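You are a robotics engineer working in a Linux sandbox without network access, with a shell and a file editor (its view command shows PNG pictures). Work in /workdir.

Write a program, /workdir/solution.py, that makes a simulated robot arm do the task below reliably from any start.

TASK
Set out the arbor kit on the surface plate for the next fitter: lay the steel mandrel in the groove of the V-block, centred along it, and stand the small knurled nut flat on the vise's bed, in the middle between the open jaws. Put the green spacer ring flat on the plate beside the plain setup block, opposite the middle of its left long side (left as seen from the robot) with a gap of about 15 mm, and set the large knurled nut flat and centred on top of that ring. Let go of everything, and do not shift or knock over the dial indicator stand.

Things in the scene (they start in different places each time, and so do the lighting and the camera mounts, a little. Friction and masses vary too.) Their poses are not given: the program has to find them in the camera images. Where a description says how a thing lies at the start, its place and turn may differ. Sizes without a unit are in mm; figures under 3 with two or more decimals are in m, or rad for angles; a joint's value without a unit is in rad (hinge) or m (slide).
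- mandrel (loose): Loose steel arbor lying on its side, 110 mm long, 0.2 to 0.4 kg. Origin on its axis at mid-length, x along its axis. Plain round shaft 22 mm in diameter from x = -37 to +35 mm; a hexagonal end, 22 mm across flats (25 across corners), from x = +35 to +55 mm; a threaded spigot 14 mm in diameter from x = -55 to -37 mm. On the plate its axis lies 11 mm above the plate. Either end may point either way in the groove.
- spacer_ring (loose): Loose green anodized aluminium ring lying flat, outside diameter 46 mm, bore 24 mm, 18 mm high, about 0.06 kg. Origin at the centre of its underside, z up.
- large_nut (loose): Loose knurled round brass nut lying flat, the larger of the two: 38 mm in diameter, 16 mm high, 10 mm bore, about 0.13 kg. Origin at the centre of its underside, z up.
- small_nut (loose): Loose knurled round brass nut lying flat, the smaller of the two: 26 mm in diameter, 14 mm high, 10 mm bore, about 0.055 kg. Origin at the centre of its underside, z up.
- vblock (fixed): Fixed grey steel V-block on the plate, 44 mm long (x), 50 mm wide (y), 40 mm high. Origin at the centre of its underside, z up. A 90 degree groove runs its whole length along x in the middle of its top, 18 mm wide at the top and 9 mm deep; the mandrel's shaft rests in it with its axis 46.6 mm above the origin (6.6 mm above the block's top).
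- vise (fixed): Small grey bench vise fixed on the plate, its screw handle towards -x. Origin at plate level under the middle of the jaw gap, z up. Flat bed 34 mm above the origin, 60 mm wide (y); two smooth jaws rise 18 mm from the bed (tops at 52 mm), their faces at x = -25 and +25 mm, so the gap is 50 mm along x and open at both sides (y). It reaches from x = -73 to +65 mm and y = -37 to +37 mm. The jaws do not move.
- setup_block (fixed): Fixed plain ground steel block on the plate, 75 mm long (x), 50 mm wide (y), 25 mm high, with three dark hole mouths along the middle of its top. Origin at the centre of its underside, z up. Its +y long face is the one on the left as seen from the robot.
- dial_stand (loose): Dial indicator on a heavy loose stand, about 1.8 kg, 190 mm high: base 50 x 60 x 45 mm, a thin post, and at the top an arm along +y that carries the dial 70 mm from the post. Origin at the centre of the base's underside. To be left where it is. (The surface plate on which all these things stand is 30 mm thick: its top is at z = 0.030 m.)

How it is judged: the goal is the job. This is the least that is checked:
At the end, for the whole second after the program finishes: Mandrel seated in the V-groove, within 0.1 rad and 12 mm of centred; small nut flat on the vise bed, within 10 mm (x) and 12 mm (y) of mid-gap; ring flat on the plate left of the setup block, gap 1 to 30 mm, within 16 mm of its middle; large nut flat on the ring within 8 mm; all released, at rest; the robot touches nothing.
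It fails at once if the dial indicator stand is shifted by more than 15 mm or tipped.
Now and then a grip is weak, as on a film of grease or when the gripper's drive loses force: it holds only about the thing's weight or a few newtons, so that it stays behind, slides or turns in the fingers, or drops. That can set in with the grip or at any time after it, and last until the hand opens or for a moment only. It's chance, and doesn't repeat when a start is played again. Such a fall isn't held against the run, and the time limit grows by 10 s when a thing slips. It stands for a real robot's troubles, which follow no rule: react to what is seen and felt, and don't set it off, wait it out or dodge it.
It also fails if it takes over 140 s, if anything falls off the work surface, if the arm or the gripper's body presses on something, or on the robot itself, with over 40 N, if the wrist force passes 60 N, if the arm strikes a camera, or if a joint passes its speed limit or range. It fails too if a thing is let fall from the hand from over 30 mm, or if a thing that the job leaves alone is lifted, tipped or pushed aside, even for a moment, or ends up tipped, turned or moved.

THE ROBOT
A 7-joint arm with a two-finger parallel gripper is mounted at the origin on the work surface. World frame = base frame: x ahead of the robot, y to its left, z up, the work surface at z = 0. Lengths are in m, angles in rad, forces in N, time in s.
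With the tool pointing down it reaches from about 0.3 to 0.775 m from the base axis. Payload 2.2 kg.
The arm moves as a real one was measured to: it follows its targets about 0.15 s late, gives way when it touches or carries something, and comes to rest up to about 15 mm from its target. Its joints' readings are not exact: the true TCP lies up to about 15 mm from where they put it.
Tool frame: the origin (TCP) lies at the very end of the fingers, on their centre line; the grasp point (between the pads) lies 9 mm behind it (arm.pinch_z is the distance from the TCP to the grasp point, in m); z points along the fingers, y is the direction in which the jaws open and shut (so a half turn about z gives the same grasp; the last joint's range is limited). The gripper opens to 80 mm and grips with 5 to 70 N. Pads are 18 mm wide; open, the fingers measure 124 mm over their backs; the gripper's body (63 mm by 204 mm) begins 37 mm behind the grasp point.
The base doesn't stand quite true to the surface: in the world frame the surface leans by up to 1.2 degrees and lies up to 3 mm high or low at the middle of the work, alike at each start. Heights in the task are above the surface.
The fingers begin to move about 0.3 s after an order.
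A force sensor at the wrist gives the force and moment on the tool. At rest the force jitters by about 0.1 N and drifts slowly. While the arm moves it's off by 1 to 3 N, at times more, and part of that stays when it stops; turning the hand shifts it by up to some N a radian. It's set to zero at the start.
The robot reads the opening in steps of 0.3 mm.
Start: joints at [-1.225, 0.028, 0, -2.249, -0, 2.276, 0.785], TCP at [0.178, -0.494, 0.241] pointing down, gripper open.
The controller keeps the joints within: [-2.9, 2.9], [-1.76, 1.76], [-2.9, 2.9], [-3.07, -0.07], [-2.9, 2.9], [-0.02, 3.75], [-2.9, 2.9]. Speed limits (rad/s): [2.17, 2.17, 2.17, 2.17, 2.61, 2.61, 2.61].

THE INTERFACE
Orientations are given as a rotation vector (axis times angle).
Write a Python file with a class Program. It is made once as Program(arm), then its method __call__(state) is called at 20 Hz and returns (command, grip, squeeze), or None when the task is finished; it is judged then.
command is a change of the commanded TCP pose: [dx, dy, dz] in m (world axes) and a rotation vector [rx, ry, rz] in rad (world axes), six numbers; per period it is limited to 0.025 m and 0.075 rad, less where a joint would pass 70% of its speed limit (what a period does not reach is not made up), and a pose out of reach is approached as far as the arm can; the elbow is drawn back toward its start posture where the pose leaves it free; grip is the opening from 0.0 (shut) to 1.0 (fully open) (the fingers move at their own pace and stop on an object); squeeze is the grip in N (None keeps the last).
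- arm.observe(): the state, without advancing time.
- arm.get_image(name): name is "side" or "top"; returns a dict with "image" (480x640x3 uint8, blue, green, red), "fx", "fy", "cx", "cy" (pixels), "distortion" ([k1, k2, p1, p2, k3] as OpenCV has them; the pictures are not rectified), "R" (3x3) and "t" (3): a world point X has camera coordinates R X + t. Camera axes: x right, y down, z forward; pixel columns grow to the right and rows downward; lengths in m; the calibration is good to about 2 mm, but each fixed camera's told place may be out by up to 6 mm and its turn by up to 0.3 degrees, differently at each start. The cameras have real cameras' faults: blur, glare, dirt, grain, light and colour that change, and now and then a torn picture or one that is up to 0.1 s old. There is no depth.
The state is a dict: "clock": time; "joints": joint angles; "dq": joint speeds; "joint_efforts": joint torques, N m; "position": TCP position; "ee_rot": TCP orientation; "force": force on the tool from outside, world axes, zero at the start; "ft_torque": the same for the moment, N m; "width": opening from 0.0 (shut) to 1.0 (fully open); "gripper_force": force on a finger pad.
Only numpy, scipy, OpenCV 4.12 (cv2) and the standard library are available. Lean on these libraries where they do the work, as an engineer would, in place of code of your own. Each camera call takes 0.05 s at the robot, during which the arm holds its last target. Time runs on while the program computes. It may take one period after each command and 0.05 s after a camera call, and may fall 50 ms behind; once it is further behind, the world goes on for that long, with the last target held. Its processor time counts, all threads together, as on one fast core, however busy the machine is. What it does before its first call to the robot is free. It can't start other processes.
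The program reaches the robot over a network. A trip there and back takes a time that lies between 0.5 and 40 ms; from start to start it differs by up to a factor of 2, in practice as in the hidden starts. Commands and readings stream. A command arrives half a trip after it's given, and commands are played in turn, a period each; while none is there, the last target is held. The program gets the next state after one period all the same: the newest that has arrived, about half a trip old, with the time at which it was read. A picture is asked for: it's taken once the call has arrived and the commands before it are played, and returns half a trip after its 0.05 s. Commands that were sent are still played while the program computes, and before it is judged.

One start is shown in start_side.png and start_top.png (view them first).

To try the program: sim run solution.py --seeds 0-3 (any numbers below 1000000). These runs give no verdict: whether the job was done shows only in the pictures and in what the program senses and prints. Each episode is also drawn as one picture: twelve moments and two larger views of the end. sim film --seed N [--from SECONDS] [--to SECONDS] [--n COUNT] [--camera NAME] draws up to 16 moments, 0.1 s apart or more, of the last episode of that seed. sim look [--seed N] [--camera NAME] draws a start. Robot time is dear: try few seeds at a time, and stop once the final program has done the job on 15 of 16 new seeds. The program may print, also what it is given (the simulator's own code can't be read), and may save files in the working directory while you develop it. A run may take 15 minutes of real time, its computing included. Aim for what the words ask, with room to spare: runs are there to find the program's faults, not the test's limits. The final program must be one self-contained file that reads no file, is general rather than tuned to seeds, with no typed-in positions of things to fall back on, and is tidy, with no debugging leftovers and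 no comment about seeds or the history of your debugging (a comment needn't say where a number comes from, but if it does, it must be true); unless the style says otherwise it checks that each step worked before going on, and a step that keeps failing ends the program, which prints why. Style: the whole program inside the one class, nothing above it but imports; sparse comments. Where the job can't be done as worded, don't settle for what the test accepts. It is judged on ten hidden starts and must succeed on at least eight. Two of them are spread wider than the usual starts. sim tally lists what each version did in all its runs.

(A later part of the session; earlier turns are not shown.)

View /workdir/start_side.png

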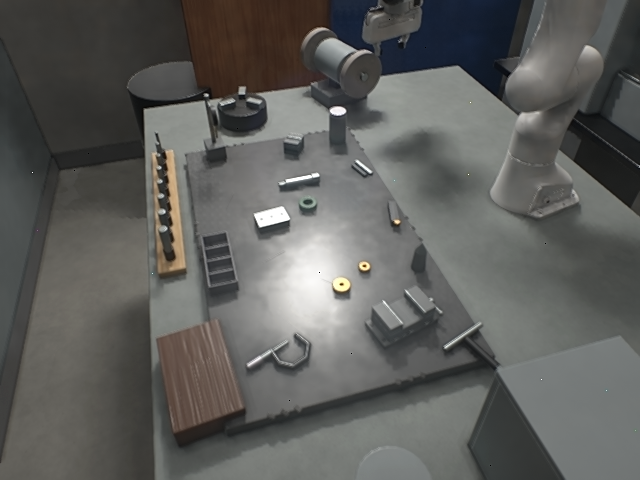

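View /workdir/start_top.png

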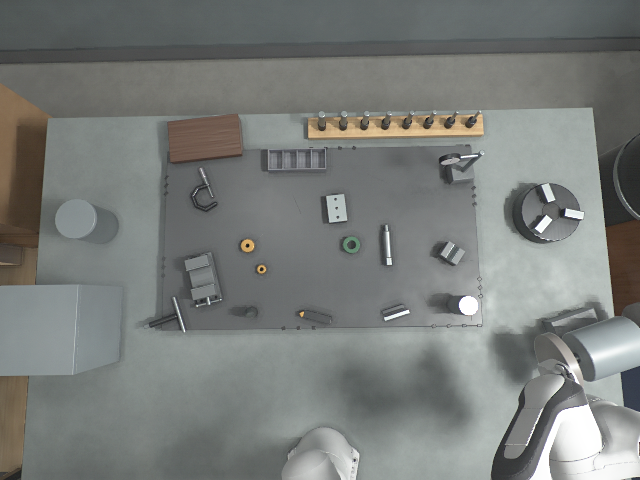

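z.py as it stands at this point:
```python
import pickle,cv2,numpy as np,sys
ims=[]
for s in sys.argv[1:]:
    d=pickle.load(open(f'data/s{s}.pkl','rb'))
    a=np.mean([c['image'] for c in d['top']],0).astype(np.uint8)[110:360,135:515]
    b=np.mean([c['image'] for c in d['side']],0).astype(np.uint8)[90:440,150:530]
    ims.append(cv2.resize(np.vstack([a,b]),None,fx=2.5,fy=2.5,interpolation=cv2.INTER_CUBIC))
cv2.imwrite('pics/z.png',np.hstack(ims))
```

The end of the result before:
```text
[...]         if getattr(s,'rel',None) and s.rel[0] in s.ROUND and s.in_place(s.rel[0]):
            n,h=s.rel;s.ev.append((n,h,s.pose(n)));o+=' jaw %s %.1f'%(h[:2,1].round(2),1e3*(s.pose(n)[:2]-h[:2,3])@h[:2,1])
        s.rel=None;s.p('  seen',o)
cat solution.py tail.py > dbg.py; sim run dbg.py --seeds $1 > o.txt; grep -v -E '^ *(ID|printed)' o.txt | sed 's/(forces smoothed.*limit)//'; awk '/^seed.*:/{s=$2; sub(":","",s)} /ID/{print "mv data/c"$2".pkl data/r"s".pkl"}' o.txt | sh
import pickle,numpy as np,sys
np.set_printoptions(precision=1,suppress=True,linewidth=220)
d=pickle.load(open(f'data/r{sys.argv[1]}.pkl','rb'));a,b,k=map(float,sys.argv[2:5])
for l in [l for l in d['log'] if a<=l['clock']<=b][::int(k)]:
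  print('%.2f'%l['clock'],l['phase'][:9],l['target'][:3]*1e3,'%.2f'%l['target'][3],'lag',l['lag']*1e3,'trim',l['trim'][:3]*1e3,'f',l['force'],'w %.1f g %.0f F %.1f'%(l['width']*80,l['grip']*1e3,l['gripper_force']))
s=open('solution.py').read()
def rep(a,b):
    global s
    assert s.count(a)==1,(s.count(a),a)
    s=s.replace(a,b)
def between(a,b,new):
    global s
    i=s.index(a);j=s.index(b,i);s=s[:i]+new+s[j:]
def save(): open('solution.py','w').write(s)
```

```bash
cd /workdir && cat > tr.py <<'E'
import pickle,numpy as np,sys
np.set_printoptions(precision=2,suppress=True,linewidth=220)
for s in sys.argv[1:]:
    d=pickle.load(open(f'data/r{s}.pkl','rb'));L=d['log'];print('seed',s)
    t=np.array([l['clock'] for l in L])
    for a in np.arange(0,t[-1],2.):
        w=[l for l in L if a<=l['clock']<a+2]
        if not w: continue
        lag=np.array([l['lag'] for l in w]);dq=np.abs([l['dq'] for l in w]).max(0)
        print('%3d %-10s maxlag %.0f rot %.0f'%(a,w[0]['phase'][:10],1e3*np.linalg.norm(lag[:,:3],axis=1).max(),1e3*np.linalg.norm(lag[:,3:],axis=1).max()),(w[-1]['trim']*1e3).round(0),'dq',dq,'q',np.array(w[-1]['joints']))
E
python3 tr.py 19 8; sim tally
```

```text
seed 19
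  0 cal        maxlag 10 rot 20 [ 0.  0.  0. -2.  0. -0.] dq [0. 0. 0. 0. 0. 0. 0.] q [-1.23  0.03  0.   -2.25  0.    2.28  0.79]
  2 cal        maxlag 10 rot 27 [-1.  1.  2. -8. -2. -1.] dq [0.31 0.23 0.12 0.3  0.04 0.1  0.82] q [-0.93 -0.19  0.11 -2.52  0.    2.34 -0.05]
  4 cal        maxlag 6 rot 27 [-1. -1.  1. -8.  4.  4.] dq [0.28 0.52 0.16 0.29 0.2  0.38 0.7 ] q [-0.58  0.36  0.17 -2.33 -0.15  2.67 -0.79]
  6 cal        maxlag 15 rot 23 [ -3.   1.  -0. -11.   2.   6.] dq [0.1  0.15 0.17 0.1  0.02 0.13 0.  ] q [-0.49  0.42  0.07 -2.31 -0.15  2.74 -0.79]
  8 cal        maxlag 8 rot 9 [-1.  3. -2. -1. -1.  0.] dq [0.38 0.44 0.08 0.77 0.1  0.39 0.24] q [-0.28  0.54  0.08 -1.97 -0.11  2.53 -0.73]
 10 cal        maxlag 9 rot 10 [ 1.  0. -0. -3.  3.  8.] dq [0.15 0.24 0.05 0.37 0.   0.13 0.03] q [-0.24  0.64  0.05 -1.89 -0.11  2.55 -0.72]
 12 cal        maxlag 9 rot 12 [-4.  1. -2. -3.  2.  4.] dq [0.65 0.49 0.05 0.55 0.05 0.5  1.05] q [ 0.02  0.38  0.03 -2.16 -0.07  2.55 -0.38]
 14 cal        maxlag 11 rot 14 [  3.  -0.  -0. -13.   4.   2.] dq [0.66 0.34 0.11 0.42 0.05 0.25 1.13] q [ 0.44  0.44  0.06 -2.19 -0.09  2.62  0.28]
 16 cal        maxlag 7 rot 5 [-0. -1. -2. -6.  2.  7.] dq [0.06 0.16 0.04 0.02 0.   0.15 0.  ] q [ 0.47  0.52  0.03 -2.19 -0.09  2.71  0.28]
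 18 pick small maxlag 10 rot 15 [-5. -1. -3.  1.  3. -1.] dq [0.59 0.61 0.18 0.53 0.09 0.62 0.96] q [ 0.12  0.33 -0.1  -2.14 -0.    2.49 -0.4 ]
 20 pick small maxlag 12 rot 15 [  0.   1.  -0.   2.   5. -18.] dq [0.58 0.45 0.08 0.75 0.09 0.33 0.89] q [-0.23  0.78 -0.08 -1.57  0.04  2.37 -0.84]
 22 pick small maxlag 4 rot 11 [  1.  -1.   1. -13.  -7. -16.] dq [0.02 0.06 0.02 0.04 0.03 0.1  0.02] q [-0.25  0.81 -0.06 -1.59  0.02  2.41 -0.82]
 24 place smal maxlag 14 rot 25 [ -5.   1.   1.  -9.   2. -14.] dq [0.38 0.48 0.13 0.2  0.07 0.51 1.29] q [ 0.01  0.57 -0.12 -1.74  0.04  2.32  0.29]
 26 place smal maxlag 9 rot 19 [ 2. -1.  1. -1.  5. 15.] dq [0.3  0.26 0.08 0.14 0.05 0.32 1.16] q [ 0.06  0.67 -0.09 -1.75  0.04  2.42  0.7 ]
 28 place smal maxlag 6 rot 14 [-2. -0.  0. -1.  5. -9.] dq [0.02 0.15 0.02 0.01 0.04 0.15 0.02] q [ 0.04  0.63 -0.07 -1.75  0.01  2.38  0.7 ]
 30 inspect    maxlag 11 rot 19 [ -0.  -0.   2.  -3.   1. -12.] dq [0.53 0.87 0.33 1.13 0.35 0.29 0.57] q [-0.5  -0.37 -0.33 -2.86 -0.24  2.51  0.11]
 32 pick ring  maxlag 6 rot 41 [  1.   0.   2.  -4.  -2. -13.] dq [0.57 0.41 0.39 0.2  0.23 0.35 0.05] q [-0.33 -0.29 -0.2  -2.86 -0.16  2.61  0.11]
 34 pick ring  maxlag 11 rot 57 [  1.  -1.   3. -10.   3.  13.] dq [0.59 0.89 0.46 0.88 0.27 0.24 0.49] q [ 0.09  0.51  0.07 -2.1  -0.13  2.62 -0.24]
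 36 pick ring  maxlag 4 rot 13 [  4.   1.  -1.   1. -11.   9.] dq [0.03 0.12 0.03 0.05 0.04 0.07 0.04] q [ 0.13  0.56  0.04 -2.09 -0.1   2.65 -0.27]
 38 place ring maxlag 11 rot 21 [ 2. -2.  1. -9. -4.  4.] dq [0.5  0.49 0.13 0.84 0.07 0.37 0.26] q [ 0.52  0.76  0.08 -1.59 -0.11  2.36 -0.16]
 40 place ring maxlag 4 rot 22 [ 1.  1.  1. -8. -0. 15.] dq [0.05 0.17 0.05 0.09 0.03 0.05 0.02] q [ 0.55  0.85  0.04 -1.54 -0.09  2.38 -0.18]
 42 place ring maxlag 13 rot 20 [-5. -4.  1. -4.  3.  9.] dq [0.24 0.88 0.13 1.22 0.16 0.35 0.82] q [ 0.65  0.4  -0.03 -2.08 -0.02  2.48  0.11]
 44 inspect    maxlag 12 rot 39 [-1. -0.  1. -0.  2.  4.] dq [0.21 1.03 0.24 1.13 0.18 0.27 1.13] q [ 0.77 -0.33  0.01 -2.87 -0.04  2.52  0.89]
 46 pick large maxlag 14 rot 43 [-2.  1.  1.  6. 10. -3.] dq [0.37 1.07 0.34 1.22 0.2  0.37 0.63] q [ 0.47  0.54 -0.12 -1.85  0.04  2.39  0.41]
 48 pick large maxlag 10 rot 10 [ 4.  1. -1. -1. -2. -4.] dq [0.1  0.4  0.1  0.11 0.02 0.4  0.  ] q [ 0.41  0.7  -0.07 -1.83  0.04  2.52  0.41]
 50 pick large maxlag 10 rot 21 [ -1.  -1.  -1.  -3.  -2. -15.] dq [0.11 0.34 0.28 0.32 0.2  0.34 0.73] q [ 0.42  0.64  0.04 -1.79 -0.08  2.44  0.24]
 52 place larg maxlag 12 rot 28 [ 1.  1.  0. -2.  5. 12.] dq [0.14 0.26 0.24 0.42 0.2  0.19 0.78] q [ 0.52  0.82  0.07 -1.55 -0.12  2.36 -0.16]
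 54 place larg maxlag 7 rot 13 [-2. -2.  2. -4.  2.  9.] dq [0.05 0.27 0.04 0.33 0.16 0.1  0.11] q [ 0.56  0.76  0.03 -1.56 -0.06  2.33 -0.19]
 56 inspect    maxlag 16 rot 38 [-0.  1.  2. -0.  1.  4.] dq [0.23 1.02 0.23 1.22 0.15 0.35 1.11] q [ 0.77 -0.33  0.02 -2.86 -0.04  2.52  0.88]
 58 pick mandr maxlag 46 rot 40 [ 1.  2.  1.  2.  2. -1.] dq [1.16 0.45 1.44 0.35 1.68 0.76 1.78] q [ 1.04 -0.06 -1.01 -2.83  0.62  2.96 -0.53]
 60 pick mandr maxlag 59 rot 44 [ 27. -43.  -9.  18. -39. -19.] dq [0.64 0.58 0.5  0.47 1.75 0.49 1.74] q [ 0.26  0.31 -0.39 -2.52  1.28  2.79 -1.25]
 62 pick mandr maxlag 10 rot 21 [ 20. -41.  -7.   7. -36. -11.] dq [0.23 0.58 0.25 0.23 0.97 0.13 0.95] q [-0.    0.25 -0.13 -2.55  1.09  2.89 -1.08]
 64 place mand maxlag 14 rot 33 [ 18. -42.  -7.   6. -21.   1.] dq [0.21 0.88 0.16 0.37 1.31 0.49 1.19] q [-0.27  0.16 -0.18 -2.35  0.61  2.76  0.25]
 66 place mand maxlag 11 rot 48 [ 27. -39.  -6. -20. -33. -27.] dq [0.35 0.5  0.44 0.33 0.19 0.5  0.87] q [-0.56  0.49  0.09 -2.14  0.61  3.07  0.82]
 68 place mand maxlag 6 rot 25 [ 24. -37.  -5. -19. -27. -43.] dq [0.12 0.07 0.14 0.04 0.13 0.1  0.16] q [-0.66  0.53  0.19 -2.16  0.41  3.14  0.96]
 70 place mand maxlag 14 rot 41 [ 14. -37.  -7. -29.  -3. -24.] dq [0.24 0.91 0.14 0.85 0.13 0.71 0.68] q [-0.74  0.11  0.17 -2.44  0.26  2.8   0.94]
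 72 inspect    maxlag 19 rot 55 [ 23. -41.  -8. -28. -20. -15.] dq [0.18 0.96 0.24 0.91 0.53 0.71 0.62] q [-0.85 -0.39  0.07 -2.88 -0.02  2.5   0.73]
seed 8
  0 cal        maxlag 11 rot 20 [ 0.  0.  1. -2.  1. -0.] dq [0. 0. 0. 0. 0. 0. 0.] q [-1.23  0.03  0.   -2.25  0.    2.28  0.79]
  2 cal        maxlag 11 rot 20 [ 0.  2.  4. -7.  0.  0.] dq [0.31 0.23 0.12 0.29 0.07 0.11 0.82] q [-0.93 -0.19  0.11 -2.51 -0.    2.32 -0.05]
  4 cal        maxlag 9 rot 19 [  2.  -1.   3. -11.   1.   2.] dq [0.25 0.49 0.13 0.26 0.11 0.48 0.8 ] q [-0.63  0.3   0.15 -2.32 -0.1   2.61 -0.89]
  6 cal        maxlag 10 rot 12 [-0.  1.  0. -7.  3. -9.] dq [0.1  0.41 0.12 0.12 0.11 0.42 0.06] q [-0.55  0.43  0.07 -2.29 -0.12  2.73 -0.88]
  8 cal        maxlag 8 rot 12 [ 1.  2. -0. -4. -1. -6.] dq [0.49 0.36 0.09 0.61 0.06 0.34 0.42] q [-0.21  0.55  0.09 -1.96 -0.1   2.51 -0.65]
 10 cal        maxlag 8 rot 21 [ 1. -1.  1. -9.  4. 19.] dq [0.13 0.15 0.07 0.23 0.   0.11 0.06] q [-0.18  0.63  0.05 -1.91 -0.1   2.54 -0.66]
 12 cal        maxlag 10 rot 11 [-4.  2. -1. -2.  1.  4.] dq [0.65 0.49 0.03 0.56 0.06 0.49 1.03] q [ 0.04  0.39  0.04 -2.13 -0.06  2.53 -0.37]
 14 cal        maxlag 13 rot 13 [ 0. -2. -0. -6. -1. -0.] dq [0.65 0.3  0.1  0.49 0.03 0.29 1.09] q [ 0.4   0.4   0.07 -2.25 -0.07  2.65  0.23]
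 16 cal        maxlag 3 rot 9 [  1.  -0.  -2. -14.  -2.  -9.] dq [0.08 0.17 0.08 0.06 0.01 0.14 0.  ] q [ 0.45  0.51  0.02 -2.22 -0.07  2.73  0.23]
 18 pick ring  maxlag 8 rot 27 [ 1.  1.  0.  0.  8. 15.] dq [0.25 0.42 0.14 0.76 0.11 0.35 1.14] q [ 0.37  0.64  0.06 -1.91 -0.11  2.55 -0.3 ]
 20 pick ring  maxlag 7 rot 15 [ 1.  0.  1.  1. -9.  7.] dq [0.03 0.38 0.03 0.04 0.04 0.34 0.06] q [ 0.39  0.62  0.04 -1.9  -0.07  2.53 -0.34]
 22 place ring maxlag 14 rot 16 [-4. -2.  0. -2. -3.  4.] dq [0.59 0.46 0.17 0.47 0.09 0.47 0.83] q [-0.27  0.37 -0.15 -2.15  0.04  2.54 -1.28]
 24 place ring maxlag 12 rot 22 [ -1.   2.   0.  -3.  -6. -25.] dq [0.37 0.42 0.09 0.33 0.06 0.3  0.39] q [-0.42  0.58 -0.09 -2.01  0.06  2.6  -1.35]
 26 place ring maxlag 5 rot 11 [ -0.  -0.   0. -10.  -4. -14.] dq [0.02 0.16 0.02 0.04 0.04 0.16 0.04] q [-0.44  0.56 -0.07 -2.02  0.02  2.6  -1.33]
 28 place ring maxlag 12 rot 22 [ -5.   2.   0. -10.  -1.  -7.] dq [0.39 1.03 0.19 1.22 0.32 0.55 0.98] q [-0.66 -0.37 -0.14 -2.88 -0.11  2.52 -0.65]
 30 inspect    maxlag 12 rot 53 [ -0.  -0.   1. -13.  -1. -11.] dq [0.64 0.62 0.62 0.48 0.27 0.36 0.65] q [-0.31 -0.23  0.24 -2.88  0.01  2.7  -0.22]
 32 pick large maxlag 10 rot 53 [ -1.  -1.  -1. -12.   4.  -1.] dq [0.39 0.7  0.54 0.56 0.41 0.37 0.58] q [ 0.03  0.28  0.13 -2.62 -0.25  2.9   0.07]
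 34 pick large maxlag 8 rot 14 [  1.   1.   1.   1. -14.   1.] dq [0.1  0.23 0.1  0.01 0.11 0.18 0.15] q [ 0.09  0.28  0.08 -2.62 -0.17  2.9   0.01]
 36 place larg maxlag 9 rot 21 [ 1.  3.  3.  4. -6. -3.] dq [0.57 0.51 0.27 0.8  0.19 0.44 0.92] q [-0.42  0.48 -0.08 -2.05  0.03  2.56 -0.84]
 38 place larg maxlag 4 rot 20 [  2.   0.   1.   2.  -0. -22.] dq [0.02 0.17 0.03 0.08 0.02 0.07 0.02] q [-0.44  0.56 -0.06 -2.01  0.03  2.58 -0.83]
 40 place larg maxlag 11 rot 23 [ -5.   3.   0. -10.   3.  -9.] dq [0.23 1.04 0.16 1.24 0.24 0.51 0.29] q [-0.51  0.03 -0.1  -2.46 -0.03  2.5  -0.7 ]
 42 inspect    maxlag 12 rot 41 [ -0.  -0.   0. -12.   1. -10.] dq [0.34 1.03 0.67 1.2  0.21 0.31 1.66] q [-0.6  -0.27  0.01 -2.83 -0.06  2.62 -0.22]
 44 pick small maxlag 7 rot 41 [  3.   2.  -0.  -7.   8. -15.] dq [0.35 0.78 0.67 0.64 0.29 0.32 1.81] q [-0.33  0.34  0.09 -2.46 -0.17  2.81  0.79]
 46 pick small maxlag 7 rot 12 [  8.   3.  -2.  -0. -13. -10.] dq [0.06 0.07 0.06 0.01 0.07 0.07 0.12] q [-0.29  0.36  0.05 -2.45 -0.13  2.83  0.77]
 48 place smal maxlag 11 rot 24 [  3.   1.   2.  -7.  11. -13.] dq [0.36 0.62 0.09 0.93 0.13 0.61 0.44] q [-0.04  0.51  0.07 -1.93 -0.08  2.47  0.98]
 50 place smal maxlag 6 rot 21 [ 6.  2. -0. -7.  3. -4.] dq [0.06 0.14 0.05 0.07 0.01 0.05 0.  ] q [-0.    0.59  0.03 -1.9  -0.08  2.48  0.98]
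 52 place smal maxlag 14 rot 18 [-2.  4. -1.  8.  2. -8.] dq [0.43 0.8  0.36 1.04 0.25 0.27 0.69] q [ 0.23 -0.02  0.12 -2.58 -0.04  2.55  1.29]
 54 inspect    maxlag 14 rot 15 [ 3.  1.  1.  6. -5. -7.] dq [0.51 0.72 0.37 0.76 0.35 0.63 0.63] q [ 0.54 -0.39  0.27 -2.79  0.14  2.4   1.59]
 56 pick mandr maxlag 11 rot 34 [ 2. -0. -1.  3. -5. -9.] dq [0.36 0.88 0.6  0.99 0.37 0.43 1.39] q [ 0.11  0.41 -0.31 -1.79 -0.4   2.01 -0.22]
 58 pick mandr maxlag 17 rot 35 [  4.  -3.  -0. -26.  -1.  -7.] dq [0.24 0.51 0.01 0.73 0.25 0.3  0.66] q [ 0.02  0.83 -0.31 -1.54 -0.48  2.22 -0.31]
 60 pick mandr maxlag 3 rot 8 [  8.   2.  -1. -17. -13.  -6.] dq [0.01 0.14 0.02 0.06 0.01 0.07 0.04] q [ 0.02  0.89 -0.32 -1.52 -0.48  2.23 -0.3 ]
 62 pick mandr maxlag 14 rot 20 [-3.  6. -1. -2. -4. -9.] dq [0.28 0.46 0.04 0.18 0.08 0.4  0.39] q [ 0.09  0.59 -0.33 -1.62 -0.47  2.01 -0.34]
 64 place mand maxlag 20 rot 38 [  1.   4.   1.  -4.   0. -11.] dq [0.42 0.33 0.25 0.53 0.38 0.4  0.79] q [ 0.67  0.7  -0.02 -1.33 -0.03  1.46  0.76]
 66 place mand maxlag 17 rot 27 [ 1. -1.  4.  1. 11.  2.] dq [0.05 0.33 0.   0.08 0.   0.28 0.01] q [ 0.65  0.88 -0.02 -1.32 -0.03  1.6   0.76]
 68 place mand maxlag 4 rot 15 [2. 2. 0. 1. 3. 0.] dq [0.02 0.14 0.01 0.25 0.01 0.45 0.01] q [ 0.66  0.83 -0.02 -1.33 -0.03  1.58  0.75]
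 70 inspect    maxlag 66 rot 137 [-36. -13.  10.  65. -63. -12.] dq [0.1  1.21 0.09 1.84 0.05 1.1  0.19] q [ 0.73 -0.11  0.03 -2.65 -0.02  2.41  0.86]
version 1, cap.py: 2 runs, on seeds 0-1; peak wrist force 0 N, highest fall 0 mm, largest shift of a thing to be left alone 0 mm
version 2, cap.py: 58 runs, on seeds 2-59; peak wrist force 0 N, highest fall 0 mm, largest shift of a thing to be left alone 0 mm
version 3, ex.py: 1 runs, on seeds 0; peak wrist force 13 N, highest fall 0 mm, largest shift of a thing to be left alone 0 mm
version 4, ex2.py: 4 runs, on seeds 3-6; peak wrist force 13 N, highest fall 0 mm, largest shift of a thing to be left alone 0 mm
version 5, dbg.py: 2 runs, on seeds 3-4; peak wrist force 22 N, highest fall 51 mm, largest shift of a thing to be left alone 287 mm
version 6, dbg.py: 4 runs, on seeds 5-8; peak wrist force 18 N, highest fall 1 mm, largest shift of a thing to be left alone 0 mm
version 7, dbg.py: 4 runs, on seeds 2,6,19,21; peak wrist force 17 N, highest fall 1 mm, largest shift of a thing to be left alone 0 mm
The program as it stands hasn't run.
```

```bash
cd /workdir && ls -la data/r*.pkl; cat dif.py; ls *.png pics | head -80; python3 - <<'E'
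import pickle,numpy as np
np.set_printoptions(precision=2,suppress=True,linewidth=220)
for s,a,b in((8,70,72),(19,58.3,60.6)):
  for l in pickle.load(open(f'data/r{s}.pkl','rb'))['log']:
    if a<l['clock']<b: print('%.2f'%l['clock'],l['target'],(l['lag']*1e3).round(0),np.array(l['dq']),'%.2f %.2f'%(l['joints'][3],l['joints'][5]))
E
```

```bash
cd /workdir && python3 dif.py 3 4; cat o.txt | head -40
```

```text
-rw-r--r-- 1 agent agent 30515797 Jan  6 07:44 data/r19.pkl
-rw-r--r-- 1 agent agent 34276790 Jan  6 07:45 data/r2.pkl
-rw-r--r-- 1 agent agent 34353847 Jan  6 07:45 data/r21.pkl
-rw-r--r-- 1 agent agent 45877546 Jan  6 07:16 data/r3.pkl
-rw-r--r-- 1 agent agent 30366502 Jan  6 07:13 data/r4.pkl
-rw-r--r-- 1 agent agent 34329732 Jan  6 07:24 data/r5.pkl
-rw-r--r-- 1 agent agent 30581220 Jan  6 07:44 data/r6.pkl
-rw-r--r-- 1 agent agent 49746776 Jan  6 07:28 data/r7.pkl
-rw-r--r-- 1 agent agent 30507801 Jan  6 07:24 data/r8.pkl
from off import *
o=[]
for s in sys.argv[1:]:
    d=pickle.load(open(f'data/r{s}.pkl','rb'));a,b=(cv2.GaussianBlur(d['looks'][k][1]['top'][110:360,135:515,0].astype(np.float32),(0,0),.6) for k in(0,-1))
    a,b=(((v-cv2.medianBlur(v.clip(0,255).astype(np.uint8),31))*1.6+120).clip(0,255) for v in(a,b))
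    im=cv2.resize(np.dstack([b,b,a]).astype(np.uint8),None,fx=1.7,fy=1.7,interpolation=cv2.INTER_CUBIC);cv2.putText(im,s,(5,25),0,.8,(0,255,255),2);o.append(im)
o+=[0*o[0]]*(-len(o)%3);cv2.imwrite('pics/d.png',np.vstack([np.hstack(o[i:i+3]) for i in range(0,len(o),3)]))
start_side.png
start_top.png

pics:
d.png
film_25_0.png
film_65_3.png
film_65_4.png
film_65_5.png
film_65_6.png
film_67_3.png
film_67_4.png
film_71_5.png
film_71_6.png
film_71_7.png
film_71_8.png
film_75_19.png
film_75_2.png
film_75_21.png
film_75_6.png
look_1.png
m0.png
m1.png
m2.png
m3.png
z.png
z2.png
70.03 [0.44 0.33 0.08 0.68 0.5  0.  ] [ -7.  -6.   0. -17.  16.  -5.] [ 0.03 -0.32  0.01 -0.55 -0.    0.65 -0.  ] -1.35 1.61
70.08 [0.43 0.33 0.09 0.68 0.46 0.  ] [-12.  -9.   1. -22.  22.  -8.] [ 0.04 -0.53  0.02 -0.84  0.    0.77  0.02] -1.39 1.65
70.13 [0.42 0.32 0.09 0.68 0.42 0.  ] [-17. -13.   1. -24.  25. -10.] [ 0.05 -0.73  0.03 -1.08  0.    0.85  0.05] -1.44 1.69
70.18 [0.4  0.32 0.1  0.68 0.38 0.  ] [-22. -17.   0. -24.  26. -12.] [ 0.06 -0.9   0.03 -1.27  0.    0.91  0.07] -1.49 1.73
70.23 [0.38 0.31 0.1  0.68 0.34 0.  ] [-28. -21.  -2. -22.  25. -13.] [ 0.07 -1.02  0.03 -1.37 -0.    0.96  0.09] -1.56 1.78
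70.28 [0.37 0.3  0.11 0.68 0.3  0.  ] [-35. -26.  -6. -20.  24. -13.] [ 0.07 -1.11  0.03 -1.44  0.    0.99  0.1 ] -1.63 1.83
70.33 [0.35 0.29 0.11 0.68 0.26 0.  ] [-41. -30.  -9. -17.  21. -13.] [ 0.07 -1.17  0.04 -1.51  0.01  0.99  0.11] -1.71 1.88
70.38 [0.33 0.29 0.12 0.68 0.22 0.  ] [-48. -33. -12. -11.  15. -13.] [ 0.07 -1.2   0.04 -1.6   0.01  0.99  0.11] -1.78 1.93
70.43 [0.32 0.28 0.12 0.68 0.18 0.  ] [-52. -35. -14.  -2.   4. -13.] [ 0.07 -1.21  0.05 -1.69  0.01  1.    0.12] -1.87 1.98
70.48 [0.3  0.27 0.12 0.68 0.14 0.  ] [-55. -36. -12.  11. -11. -13.] [ 0.07 -1.19  0.05 -1.79  0.    1.    0.13] -1.95 2.03
70.53 [0.29 0.27 0.13 0.68 0.1  0.  ] [-55. -35.  -8.  25. -28. -13.] [ 0.08 -1.17  0.06 -1.84  0.    1.06  0.15] -2.04 2.08
70.58 [0.28 0.26 0.13 0.68 0.07 0.  ] [-54. -33.  -3.  39. -44. -13.] [ 0.09 -1.14  0.07 -1.8   0.    1.1   0.17] -2.13 2.13
70.63 [0.27 0.26 0.13 0.68 0.05 0.  ] [-53. -31.   2.  50. -56. -13.] [ 0.1  -1.14  0.08 -1.72  0.    1.07  0.18] -2.22 2.19
70.68 [0.26 0.25 0.14 0.68 0.03 0.  ] [-52. -30.   5.  59. -65. -13.] [ 0.1  -1.12  0.09 -1.6   0.    0.97  0.19] -2.31 2.24
70.73 [0.25 0.25 0.14 0.68 0.01 0.  ] [-50. -29.   8.  66. -72. -14.] [ 0.1  -1.08  0.09 -1.44  0.    0.83  0.19] -2.38 2.29
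70.78 [0.25 0.25 0.14 0.68 0.   0.  ] [-48. -27.   9.  72. -77. -14.] [ 0.1  -1.    0.08 -1.25 -0.    0.67  0.17] -2.45 2.32
70.83 [0.25 0.25 0.14 0.68 0.   0.  ] [-46. -25.   9.  76. -81. -14.] [ 0.08 -0.88  0.06 -1.04 -0.    0.51  0.13] -2.51 2.35
70.88 [0.25 0.25 0.14 0.68 0.   0.  ] [-45. -23.  10.  80. -84. -15.] [ 0.06 -0.72  0.04 -0.81  0.    0.35  0.09] -2.55 2.37
70.93 [0.25 0.25 0.14 0.68 0.   0.  ] [-44. -21.   9.  83. -87. -15.] [ 0.04 -0.52  0.02 -0.56  0.    0.2   0.03] -2.59 2.39
70.98 [0.25 0.25 0.14 0.68 0.   0.  ] [-43. -19.   9.  86. -89. -16.] [ 0.   -0.3   0.   -0.3  -0.    0.04  0.  ] -2.61 2.40
71.03 [0.25 0.25 0.14 0.68 0.   0.  ] [-42. -18.   9.  88. -91. -16.] [ 0.   -0.09  0.   -0.1  -0.    0.01 -0.  ] -2.62 2.40
71.74 [0.25 0.25 0.14 0.68 0.   0.  ] [-39. -15.  12.  94. -98. -16.] [-0. -0. -0. -0. -0.  0.  0.] -2.63 2.40
71.79 [0.25 0.25 0.14 0.68 0.   0.  ] [-39. -15.  12.  94. -98. -16.] [ 0.   -0.   -0.   -0.01  0.    0.01 -0.  ] -2.63 2.40
71.84 [0.25 0.25 0.14 0.68 0.   0.  ] [-38. -15.  13.  93. -97. -17.] [ 0.02 -0.03  0.   -0.09  0.    0.09  0.  ] -2.63 2.40
71.89 [0.25 0.25 0.14 0.68 0.   0.  ] [-36. -14.  14.  92. -96. -18.] [ 0.04 -0.1   0.02 -0.21  0.03  0.18  0.  ] -2.64 2.40
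71.94 [0.25 0.25 0.14 0.68 0.   0.  ] [-33. -13.  15.  88. -93. -21.] [ 0.06 -0.2   0.04 -0.33  0.05  0.23 -0.  ] -2.65 2.41
58.57 [ 0.25  0.25  0.14  0.7  -0.    0.  ] [  2.   4.  -3.   8.   3. -17.] [-0.  0. -0. -0.  0. -0.  0.] -2.85 2.52
58.62 [ 0.25  0.24  0.14  0.7  -0.01  0.  ] [  2.   4.  -3.   8.   3. -17.] [-0. -0. -0. -0. -0. -0.  0.] -2.85 2.52
58.67 [ 0.26  0.24  0.14  0.7  -0.01  0.  ] [  2.   4.  -3.   7.   4. -17.] [ 0.    0.    0.    0.   -0.    0.09 -0.02] -2.85 2.52
58.72 [ 0.26  0.23  0.13  0.7  -0.02  0.  ] [  2.   2.  -4.   3.   7. -19.] [ 0.    0.01 -0.02  0.   -0.    0.14 -0.06] -2.85 2.53
58.77 [ 0.27  0.22  0.13  0.7  -0.03  0.  ] [  2.  -1.  -4.  -0.   9. -21.] [-0.03  0.03 -0.09 -0.03 -0.    0.18 -0.14] -2.85 2.53
58.82 [ 0.27  0.21  0.13  0.7  -0.04  0.  ] [  2.  -4.  -5.  -4.  10. -22.] [-0.1   0.03 -0.18 -0.1  -0.04  0.27 -0.25] -2.85 2.55
58.87 [ 0.28  0.19  0.13  0.7  -0.05  0.  ] [  1.  -6.  -5.  -6.   9. -22.] [-0.2   0.03 -0.28 -0.19 -0.11  0.36 -0.37] -2.86 2.56
58.92 [ 0.29  0.18  0.12  0.7  -0.06  0.  ] [  0.  -7.  -4.  -8.   8. -22.] [-0.29  0.02 -0.38 -0.26 -0.16  0.45 -0.51] -2.87 2.58
58.97 [ 0.3   0.16  0.12  0.7  -0.08  0.  ] [ -1.  -6.  -3.  -9.   8. -21.] [-0.37  0.01 -0.47 -0.31 -0.19  0.53 -0.63] -2.88 2.61
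59.02 [ 0.31  0.15  0.11  0.7  -0.09  0.  ] [ -2.  -5.  -2. -12.   7. -20.] [-0.43  0.01 -0.55 -0.33 -0.21  0.6  -0.75] -2.90 2.64
59.07 [ 0.32  0.13  0.11  0.7  -0.11  0.  ] [ -3.  -4.  -2. -14.   8. -20.] [-0.47  0.03 -0.62 -0.33 -0.22  0.65 -0.85] -2.92 2.67
59.12 [ 0.33  0.11  0.1   0.7  -0.12  0.  ] [ -3.  -4.  -2. -17.   9. -20.] [-0.48  0.06 -0.69 -0.3  -0.21  0.7  -0.95] -2.93 2.70
59.17 [ 0.33  0.1   0.1   0.7  -0.14  0.  ] [ -3.  -3.  -2. -20.  11. -20.] [-0.46  0.12 -0.78 -0.26 -0.16  0.73 -1.06] -2.95 2.74
59.22 [ 0.34  0.08  0.09  0.7  -0.15  0.  ] [ -3.  -3.  -3. -23.  13. -20.] [-0.41  0.2  -0.87 -0.2  -0.08  0.74 -1.18] -2.96 2.77
59.27 [ 0.35  0.06  0.09  0.7  -0.17  0.  ] [ -3.  -3.  -3. -25.  14. -20.] [-0.3   0.29 -1.   -0.12  0.    0.76 -1.32] -2.97 2.81
59.32 [ 0.36  0.04  0.09  0.7  -0.18  0.  ] [ -2.  -3.  -4. -25.  17. -23.] [-0.13  0.38 -1.19 -0.02  0.03  0.75 -1.41] -2.97 2.85
59.37 [ 0.37  0.03  0.08  0.7  -0.19  0.  ] [ -2.  -3.  -4. -24.  21. -25.] [ 0.05  0.43 -1.28  0.03  0.38  0.74 -1.59] -2.97 2.89
59.42 [ 0.38  0.02  0.08  0.7  -0.21  0.  ] [ -0.  -2.  -4. -23.  21. -20.] [ 0.3   0.45 -1.34  0.09  0.82  0.6  -1.7 ] -2.97 2.92
59.47 [ 0.38  0.01  0.08  0.7  -0.22  0.  ] [  2.  -4.  -5. -22.  20. -14.] [ 0.6   0.43 -1.4   0.21  1.07  0.48 -1.76] -2.96 2.95
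59.52 [ 0.39 -0.    0.07  0.7  -0.22  0.  ] [  3.  -5.  -7. -19.  20. -10.] [ 0.86  0.4  -1.43  0.3   1.25  0.31 -1.76] -2.95 2.97
59.57 [ 0.39 -0.01  0.07  0.7  -0.23  0.  ] [  3.  -7.  -8. -17.  18.  -7.] [ 1.03  0.37 -1.44  0.34  1.41  0.17 -1.76] -2.93 2.98
59.62 [ 0.4  -0.02  0.07  0.7  -0.24  0.  ] [  4.  -9.  -9. -15.  15.  -5.] [ 1.13  0.36 -1.42  0.35  1.54  0.07 -1.76] -2.91 2.98
59.67 [ 0.4  -0.03  0.07  0.7  -0.24  0.  ] [  5. -10. -10. -13.  12.  -3.] [ 1.16  0.35 -1.35  0.35  1.65 -0.   -1.78] -2.90 2.99
59.72 [ 0.41 -0.04  0.07  0.7  -0.25  0.  ] [  5. -11. -10. -11.  10.  -2.] [ 1.1   0.34 -1.22  0.32  1.62  0.   -1.73] -2.88 2.99
59.77 [ 0.41 -0.05  0.06  0.7  -0.26  0.  ] [  7. -13. -11.  -3.   9. -13.] [ 0.66  0.25 -0.71  0.2   0.45 -0.07 -0.82] -2.87 2.98
59.82 [ 0.42 -0.06  0.06  0.7  -0.27  0.  ] [  9. -18. -12.   4.   3. -23.] [ 0.61  0.18 -0.51  0.14  0.74 -0.08 -0.72] -2.86 2.98
59.87 [ 0.42 -0.07  0.06  0.7  -0.28  0.  ] [ 13. -25. -12.   5.  -3. -27.] [ 0.68  0.18 -0.55  0.16  1.22 -0.12 -1.11] -2.85 2.98
59.92 [ 0.43 -0.07  0.06  0.7  -0.29  0.  ] [ 17. -32. -13.   3.  -8. -30.] [ 0.64  0.23 -0.57  0.22  1.53 -0.2  -1.43] -2.84 2.97
59.97 [ 0.43 -0.08  0.05  0.7  -0.29  0.  ] [ 21. -38. -15.   0. -13. -32.] [ 0.45  0.32 -0.47  0.3   1.68 -0.31 -1.62] -2.83 2.96
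60.02 [ 0.43 -0.09  0.05  0.7  -0.3   0.  ] [ 25. -43. -16.  -2. -18. -33.] [ 0.17  0.41 -0.28  0.38  1.75 -0.42 -1.73] -2.81 2.94
60.07 [ 0.44 -0.09  0.05  0.7  -0.3   0.  ] [ 28. -47. -18.  -5. -19. -33.] [-0.15  0.51 -0.02  0.44  1.75 -0.47 -1.74] -2.79 2.92
60.12 [ 0.44 -0.09  0.05  0.7  -0.3   0.  ] [ 28. -49. -20.  -5. -17. -34.] [-0.37  0.58  0.13  0.47  1.44 -0.49 -1.52] -2.77 2.89
60.17 [ 0.44 -0.09  0.05  0.7  -0.3   0.  ] [ 27. -48. -20.  -3. -15. -35.] [-0.57  0.58  0.33  0.45  1.07 -0.44 -1.16] -2.74 2.87
60.22 [ 0.44 -0.09  0.05  0.7  -0.3   0.  ] [ 26. -47. -20.   1. -14. -36.] [-0.64  0.53  0.46  0.37  0.72 -0.34 -0.78] -2.72 2.85
60.27 [ 0.44 -0.09  0.05  0.7  -0.3   0.  ] [ 25. -45. -19.   7. -16. -35.] [-0.59  0.44  0.5   0.26  0.45 -0.18 -0.42] -2.71 2.83
60.32 [ 0.44 -0.09  0.05  0.7  -0.3   0.  ] [ 24. -43. -17.  14. -19. -27.] [-0.48  0.34  0.49  0.13  0.32 -0.   -0.02] -2.70 2.83
60.37 [ 0.44 -0.09  0.05  0.7  -0.3   0.  ] [ 24. -41. -14.  20. -25. -19.] [-0.39  0.25  0.44  0.06  0.15 -0.    0.  ] -2.69 2.83
60.42 [ 0.44 -0.09  0.05  0.7  -0.3   0.  ] [ 25. -41. -11.  24. -31. -15.] [-0.37  0.18  0.42  0.06  0.12  0.    0.  ] -2.69 2.83
60.47 [ 0.44 -0.09  0.05  0.7  -0.3   0.  ] [ 24. -40. -10.  26. -34. -12.] [-0.4   0.15  0.39  0.11  0.1  -0.    0.  ] -2.68 2.83
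60.52 [ 0.44 -0.09  0.05  0.7  -0.3   0.  ] [ 22. -39.  -9.  28. -33.  -6.] [-0.45  0.12  0.38  0.16  0.09  0.   -0.  ] -2.68 2.83
60.57 [ 0.44 -0.09  0.05  0.7  -0.3   0.  ] [ 20. -36.  -9.  29. -31.   1.] [-0.5   0.11  0.37  0.18  0.1   0.   -0.08] -2.67 2.83
```

```text
seed 6: ran (80.55 s, 4.99 s of it while the program computed)
  peaks (forces smoothed over 0.04 s; joint_speed as a share of its limit): {'wrist_N': 14.51, 'joint_speed': 0.56}
  printed:
    16.5 cal n 9 res 1.2 [-21.54  -6.15   2.6    0.09   8.7    7.25  -3.05   8.05   5.65]
    21.9 picked small nut [ 0.68 -0.18  0.    1.    0.    0.  ] lag [ 0.95 -0.35  0.57] w 22.6 F 45
    26.9   release [-0.13  0.    0.  ] err [1.84 0.93 0.69] f [-1.39 -0.46  7.46] F 45
    29.9   seen  small nut [0.9 0.3 0. ] jaw [-0.13 -0.99] 0.8
    35.5 picked mandrel [ 0.45 -0.01  0.01 -0.91  0.    0.  ] lag [-0.16 -0.37  0.5 ] w 21.0 F 45
    39.1   release [-0.3  0.   0. ] err [ 0.71  1.16 -1.27] f [-1.8   2.18  3.56] F 45
    42.5   seen  mandrel [ 0.9 -0.   0. ] 0.00 small nut [0.9 0.5 0. ]
    48.4 picked ring [ 0.63  0.18  0.01 -0.6   0.3   0.  ] lag [ 0.29  0.04 -0.03] w 44.8 F 45
    48.8 s, ring: the grip is weak
    50.8   release [-1.9   0.3   0.11] err [235.28 455.22  -0.29] f [-0.54 -0.41  4.79] F 45
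    55.5 picked ring [ 0.63  0.18  0.01 -0.6   0.3   0.  ] lag [-0.91 -0.21  0.59] w 44.2 F 45
    60.8   release [-1.9   0.3   0.11] err [-0.21  0.46  0.72] f [-0.84  0.12  3.9 ] F 45
    64.4   seen  mandrel [ 0.6 -0.   0. ] 0.00 small nut [0.9 0.5 0. ] ring [2.  3.6 0. ] jaw [-0.94  0.32] 0.0
    70.2 picked large nut [ 0.52 -0.14  0.    0.5   0.    0.  ] lag [ 0.93 -0.31  0.05] w 35.6 F 45
    75.2   release [1.1 0.  0. ] err [ 2.13 -1.39  0.59] f [-1.8   0.74  5.56] F 45
    78.0   seen  mandrel [ 0.6 -0.   0. ] 0.00 small nut [0.9 0.5 0. ] ring [2.  3.6 0. ] large nut [ 2.5 -1.   0. ] jaw [ 0.89 -0.46] 0.1
    The kit is set out.
    ID 19819610
seed 19: ran (75.16 s, 4.25 s of it while the program computed)
  peaks (forces smoothed over 0.04 s; joint_speed as a share of its limit): {'wrist_N': 9.97, 'joint_speed': 0.68}
  printed:
    17.9 cal n 9 res 1.7 [-20.3    0.01   0.67   1.13  11.08   6.06  -3.88  11.98   2.83]
    23.8 picked small nut [ 0.66 -0.2   0.    1.3   0.    0.  ] lag [ 2.4  -0.69  0.85] w 22.6 F 45
    28.2   release [0.05 0.   0.  ] err [ 0.79 -0.02 -1.04] f [-0.87  0.19  3.88] F 45
    31.9   seen  small nut [ 0.8 -0.1  0. ] jaw [ 0.05 -1.  ] 0.0
    37.8 picked ring [0.57 0.1  0.   1.3  0.   0.  ] lag [ 0.46  0.13 -0.38] w 45.2 F 45
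    41.4   release [1.6 0.  0. ] err [ 0.89 -0.32  0.55] f [-0.63 -0.57  3.31] F 45
    44.9   seen  small nut [ 0.8 -0.1  0. ] ring [-0.2 -0.   0. ] jaw [1.   0.03] -1.0
    50.6 picked large nut [0.6  0.22 0.   0.7  0.   0.  ] lag [0.09 0.17 0.09] w 35.9 F 45
    54.1   release [1.6 0.  0. ] err [ 0.16 -0.03 -0.22] f [-1.12 -0.93  6.33] F 45
    57.4   seen  small nut [ 0.8 -0.1  0. ] ring [-0.2 -0.   0. ] large nut [1.9 0.1 0. ] jaw [1.   0.03] 1.7
    63.3 picked mandrel [ 0.44 -0.09  0.01  0.7  -0.3   0.  ] lag [-0.8   0.25  1.77] w 21.0 F 45
    69.4   release [-1.06 -0.3   0.33] err [-0.63  0.66 -2.85] f [-3.04  2.39  1.39] F 48
    72.7   seen  mandrel [-0.1  0.   0. ] 0.00 small nut [ 0.8 -0.1  0. ] ring [-0.2 -0.   0. ] large nut [1.9 0.1 0. ]
    The kit is set out.
    ID 10318654
seed 21: ran (86.45 s, 5.14 s of it while the program computed)
```

View /workdir/pics/d.png

View /workdir/pics/film_65_3.png

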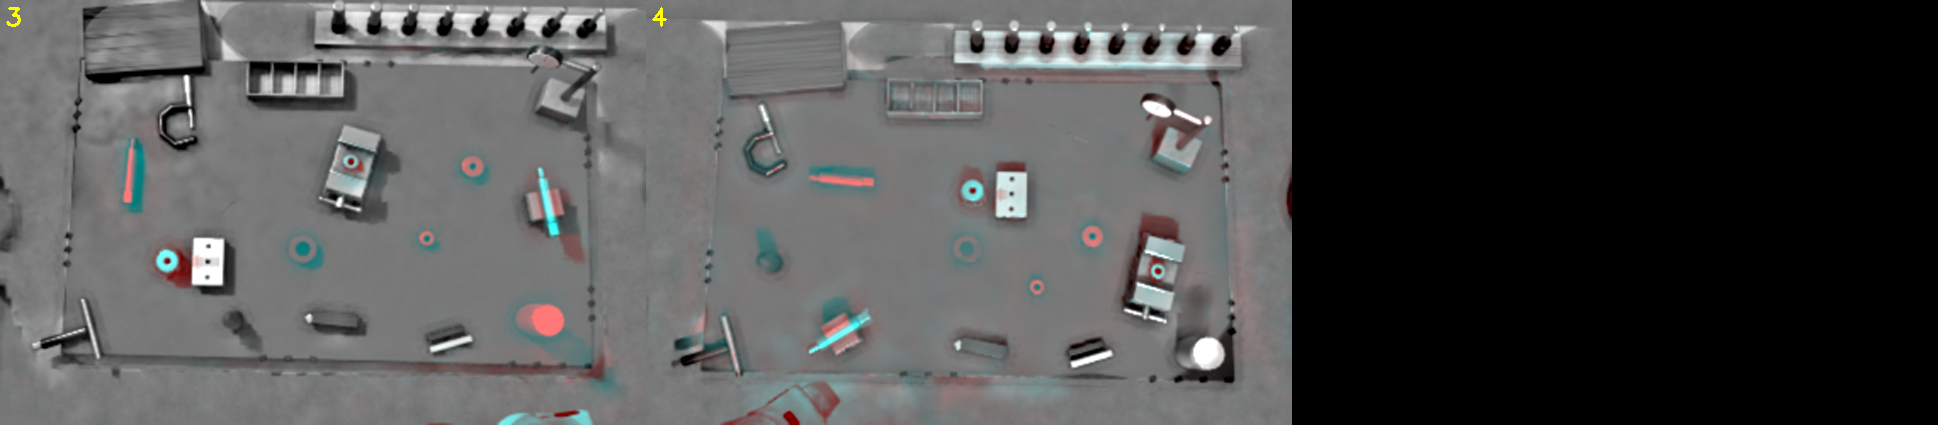

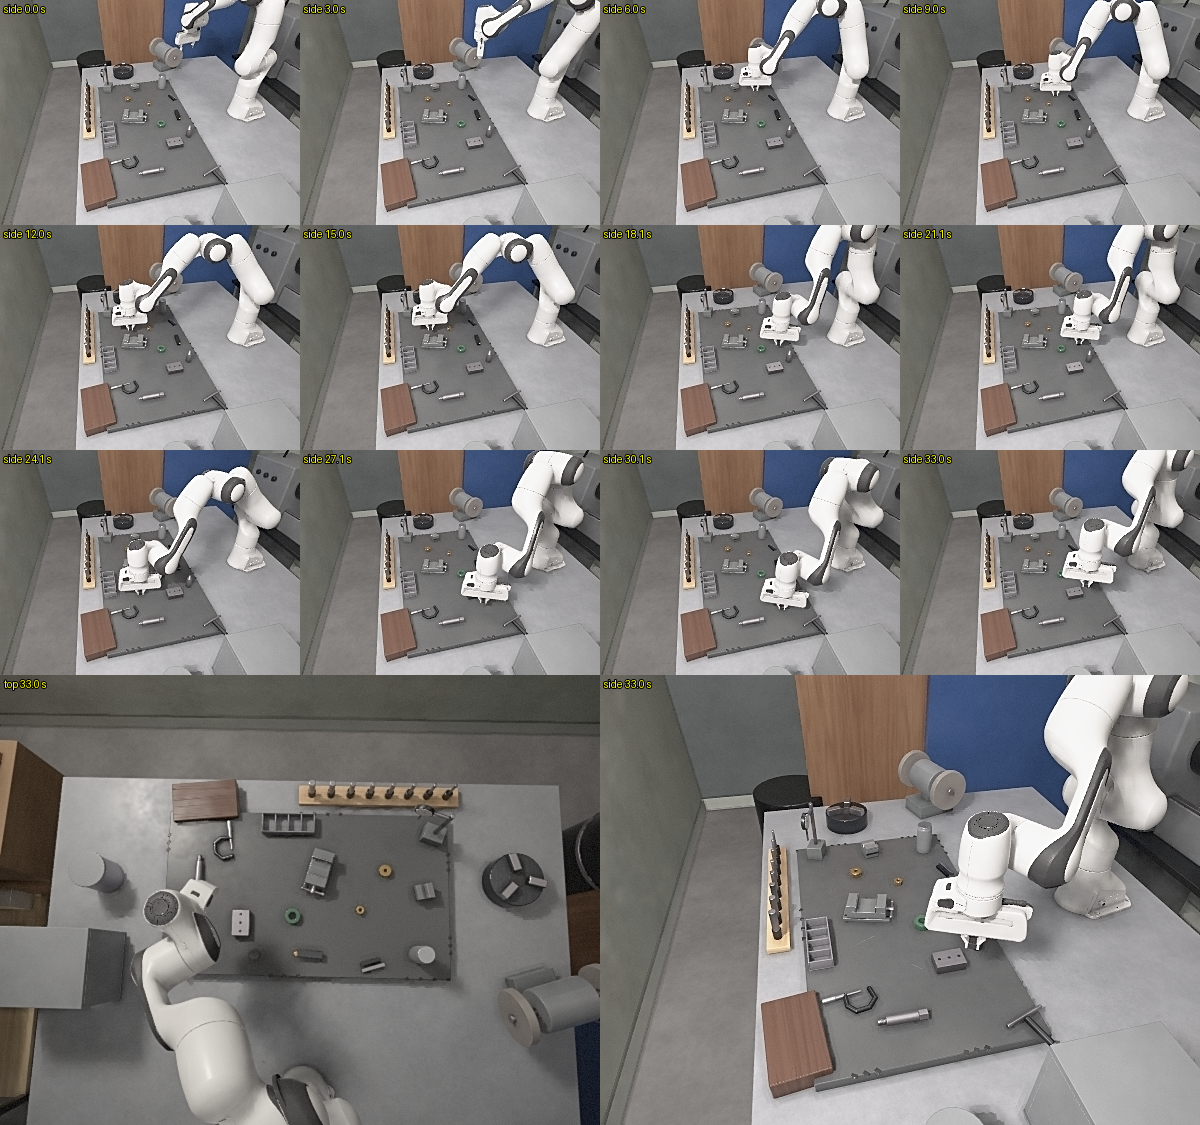

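```bash
cd /workdir && cat off.py; python3 - <<'E'
import pickle,numpy as np,cv2
np.set_printoptions(precision=3,suppress=True,linewidth=220)
d=pickle.load(open('data/r3.pkl','rb'))
print(d['things'].keys(), d['things'].get('can'))
o=[]
for t,im,*_ in d['looks']:
    a=cv2.resize(im['top'][120:420,300:600,0].astype(np.float32).clip(0,255).astype(np.uint8),(300,300));cv2.putText(a,'%.1f'%t,(5,25),0,.8,255,2);o.append(a)
o+=[0*o[0]]*(-len(o)%6);cv2.imwrite('pics/z.png',np.vstack([np.hstack(o[i:i+6]) for i in range(0,len(o),6)]))
E
```

View /workdir/pics/z.png

```text
import pickle,cv2,numpy as np,sys,time
cv2.setNumThreads(1)
from solution import Program
class Arm:
    def __init__(s,d): s.d=d;s.i=0
    def get_image(s,n): s.i+=1; return s.d[n][s.i%len(s.d[n])]
def draw(P,cam,name,pose,S=5,W=190,lines=True):
    M=P.matrix[cam];m=P.models[name];T=P.turn(pose[3])
    c=P.project(M,pose[:3]+[0,0,m['parts'][0][:,2].max()/2 if name!='stand' else .09])
    S={'vise':2.8,'stand':2,'can':3.2,'mandrel':3.2,'tray':2}.get(name,5)*W/190
    A=np.array([[S,0,W/2-S*c[0]],[0,S,W/2-S*c[1]]])
    im=cv2.warpAffine(P.images[cam][...,0],A,(W,W),flags=cv2.INTER_CUBIC)
    im=cv2.cvtColor(cv2.normalize(im,None,0,255,cv2.NORM_MINMAX).astype(np.uint8),8)
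    p,_,_=P.outline(m,(P.eye(M)-pose[:3])@T)
    if lines:
      for u in P.project(M,p@T.T+pose[:3]): cv2.circle(im,tuple((16*(A@np.r_[u,1])).astype(int)),8,(0,0,255),-1,16,4)
    return im
def load(s):
    d=pickle.load(open(f'data/s{s}.pkl','rb'));P=Program(Arm(d));P.state=d['st'];P.take_control();P.look(P.survey);return P
def job(s):
    P=load(s);txt='%2d res %.1f '%(s,np.abs(P.residuals(P.errors)).max())+str(len(P.things))+' |'
    P.target[3]=.5
    for n in P.GRIPS:
        try:
            if n=='large nut':
                g=P.goal('ring');P.things['ring']['pixels']={c:P.project(P.matrix[c],g[:3]+[0,0,.018]) for c in P.CAMERAS}
            t=time.process_time();c,a,b=P.plan(n,P.goal(n) if n!='ring' else P.next_place(n,[]));txt+=' %s %.1f'%(n[:3],c);t=time.process_time()-t
            if c>1.5: txt+='(p%.2f r%.2f %.2f s%d rm %d %d t%.1f)'%(a[4],a[5],b[5],1e3*np.linalg.norm(a[:2]-P.pose(n)[:2]),*[1e3*P.clearance(P.placed(h[None],P.BODY),0)[0] for h in(a,b)],t)
        except P.Failure as e: txt+=' [%s]'%str(e)[:40]
    P=P;return txt,np.hstack([draw(P,c,n,P.pose(n),W=140) for n in("tray", "large nut", "mandrel", "small nut", "stand", "vblock", "centre") for c in P.CAMERAS if n in P.things or 0] +[np.zeros((140,280,3),np.uint8)]*('tray' not in P.things))
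if __name__=='__main__':
  from multiprocessing import Pool
  out=Pool(4).map(job,range(60))
  for o in out: print(o[0])
  for g in range(4): cv2.imwrite(f'pics/m{g}.png',np.vstack([o[1] for o in out[15*g:15*g+15]]))
dict_keys(['ring', 'large nut', 'small nut', 'can', 'block', 'tray', 'stand', 'vise', 'vblock', 'mandrel', 'centre']) {'z': np.float64(0.0), 'yaw': np.float64(0.0), 'pixels': {'top': array([457.18 , 297.239]), 'side': array([344.898, 127.911])}, 'scores': {'top': np.float64(0.8018324917340245), 'side': np.float64(0.6081638069481048)}}
```

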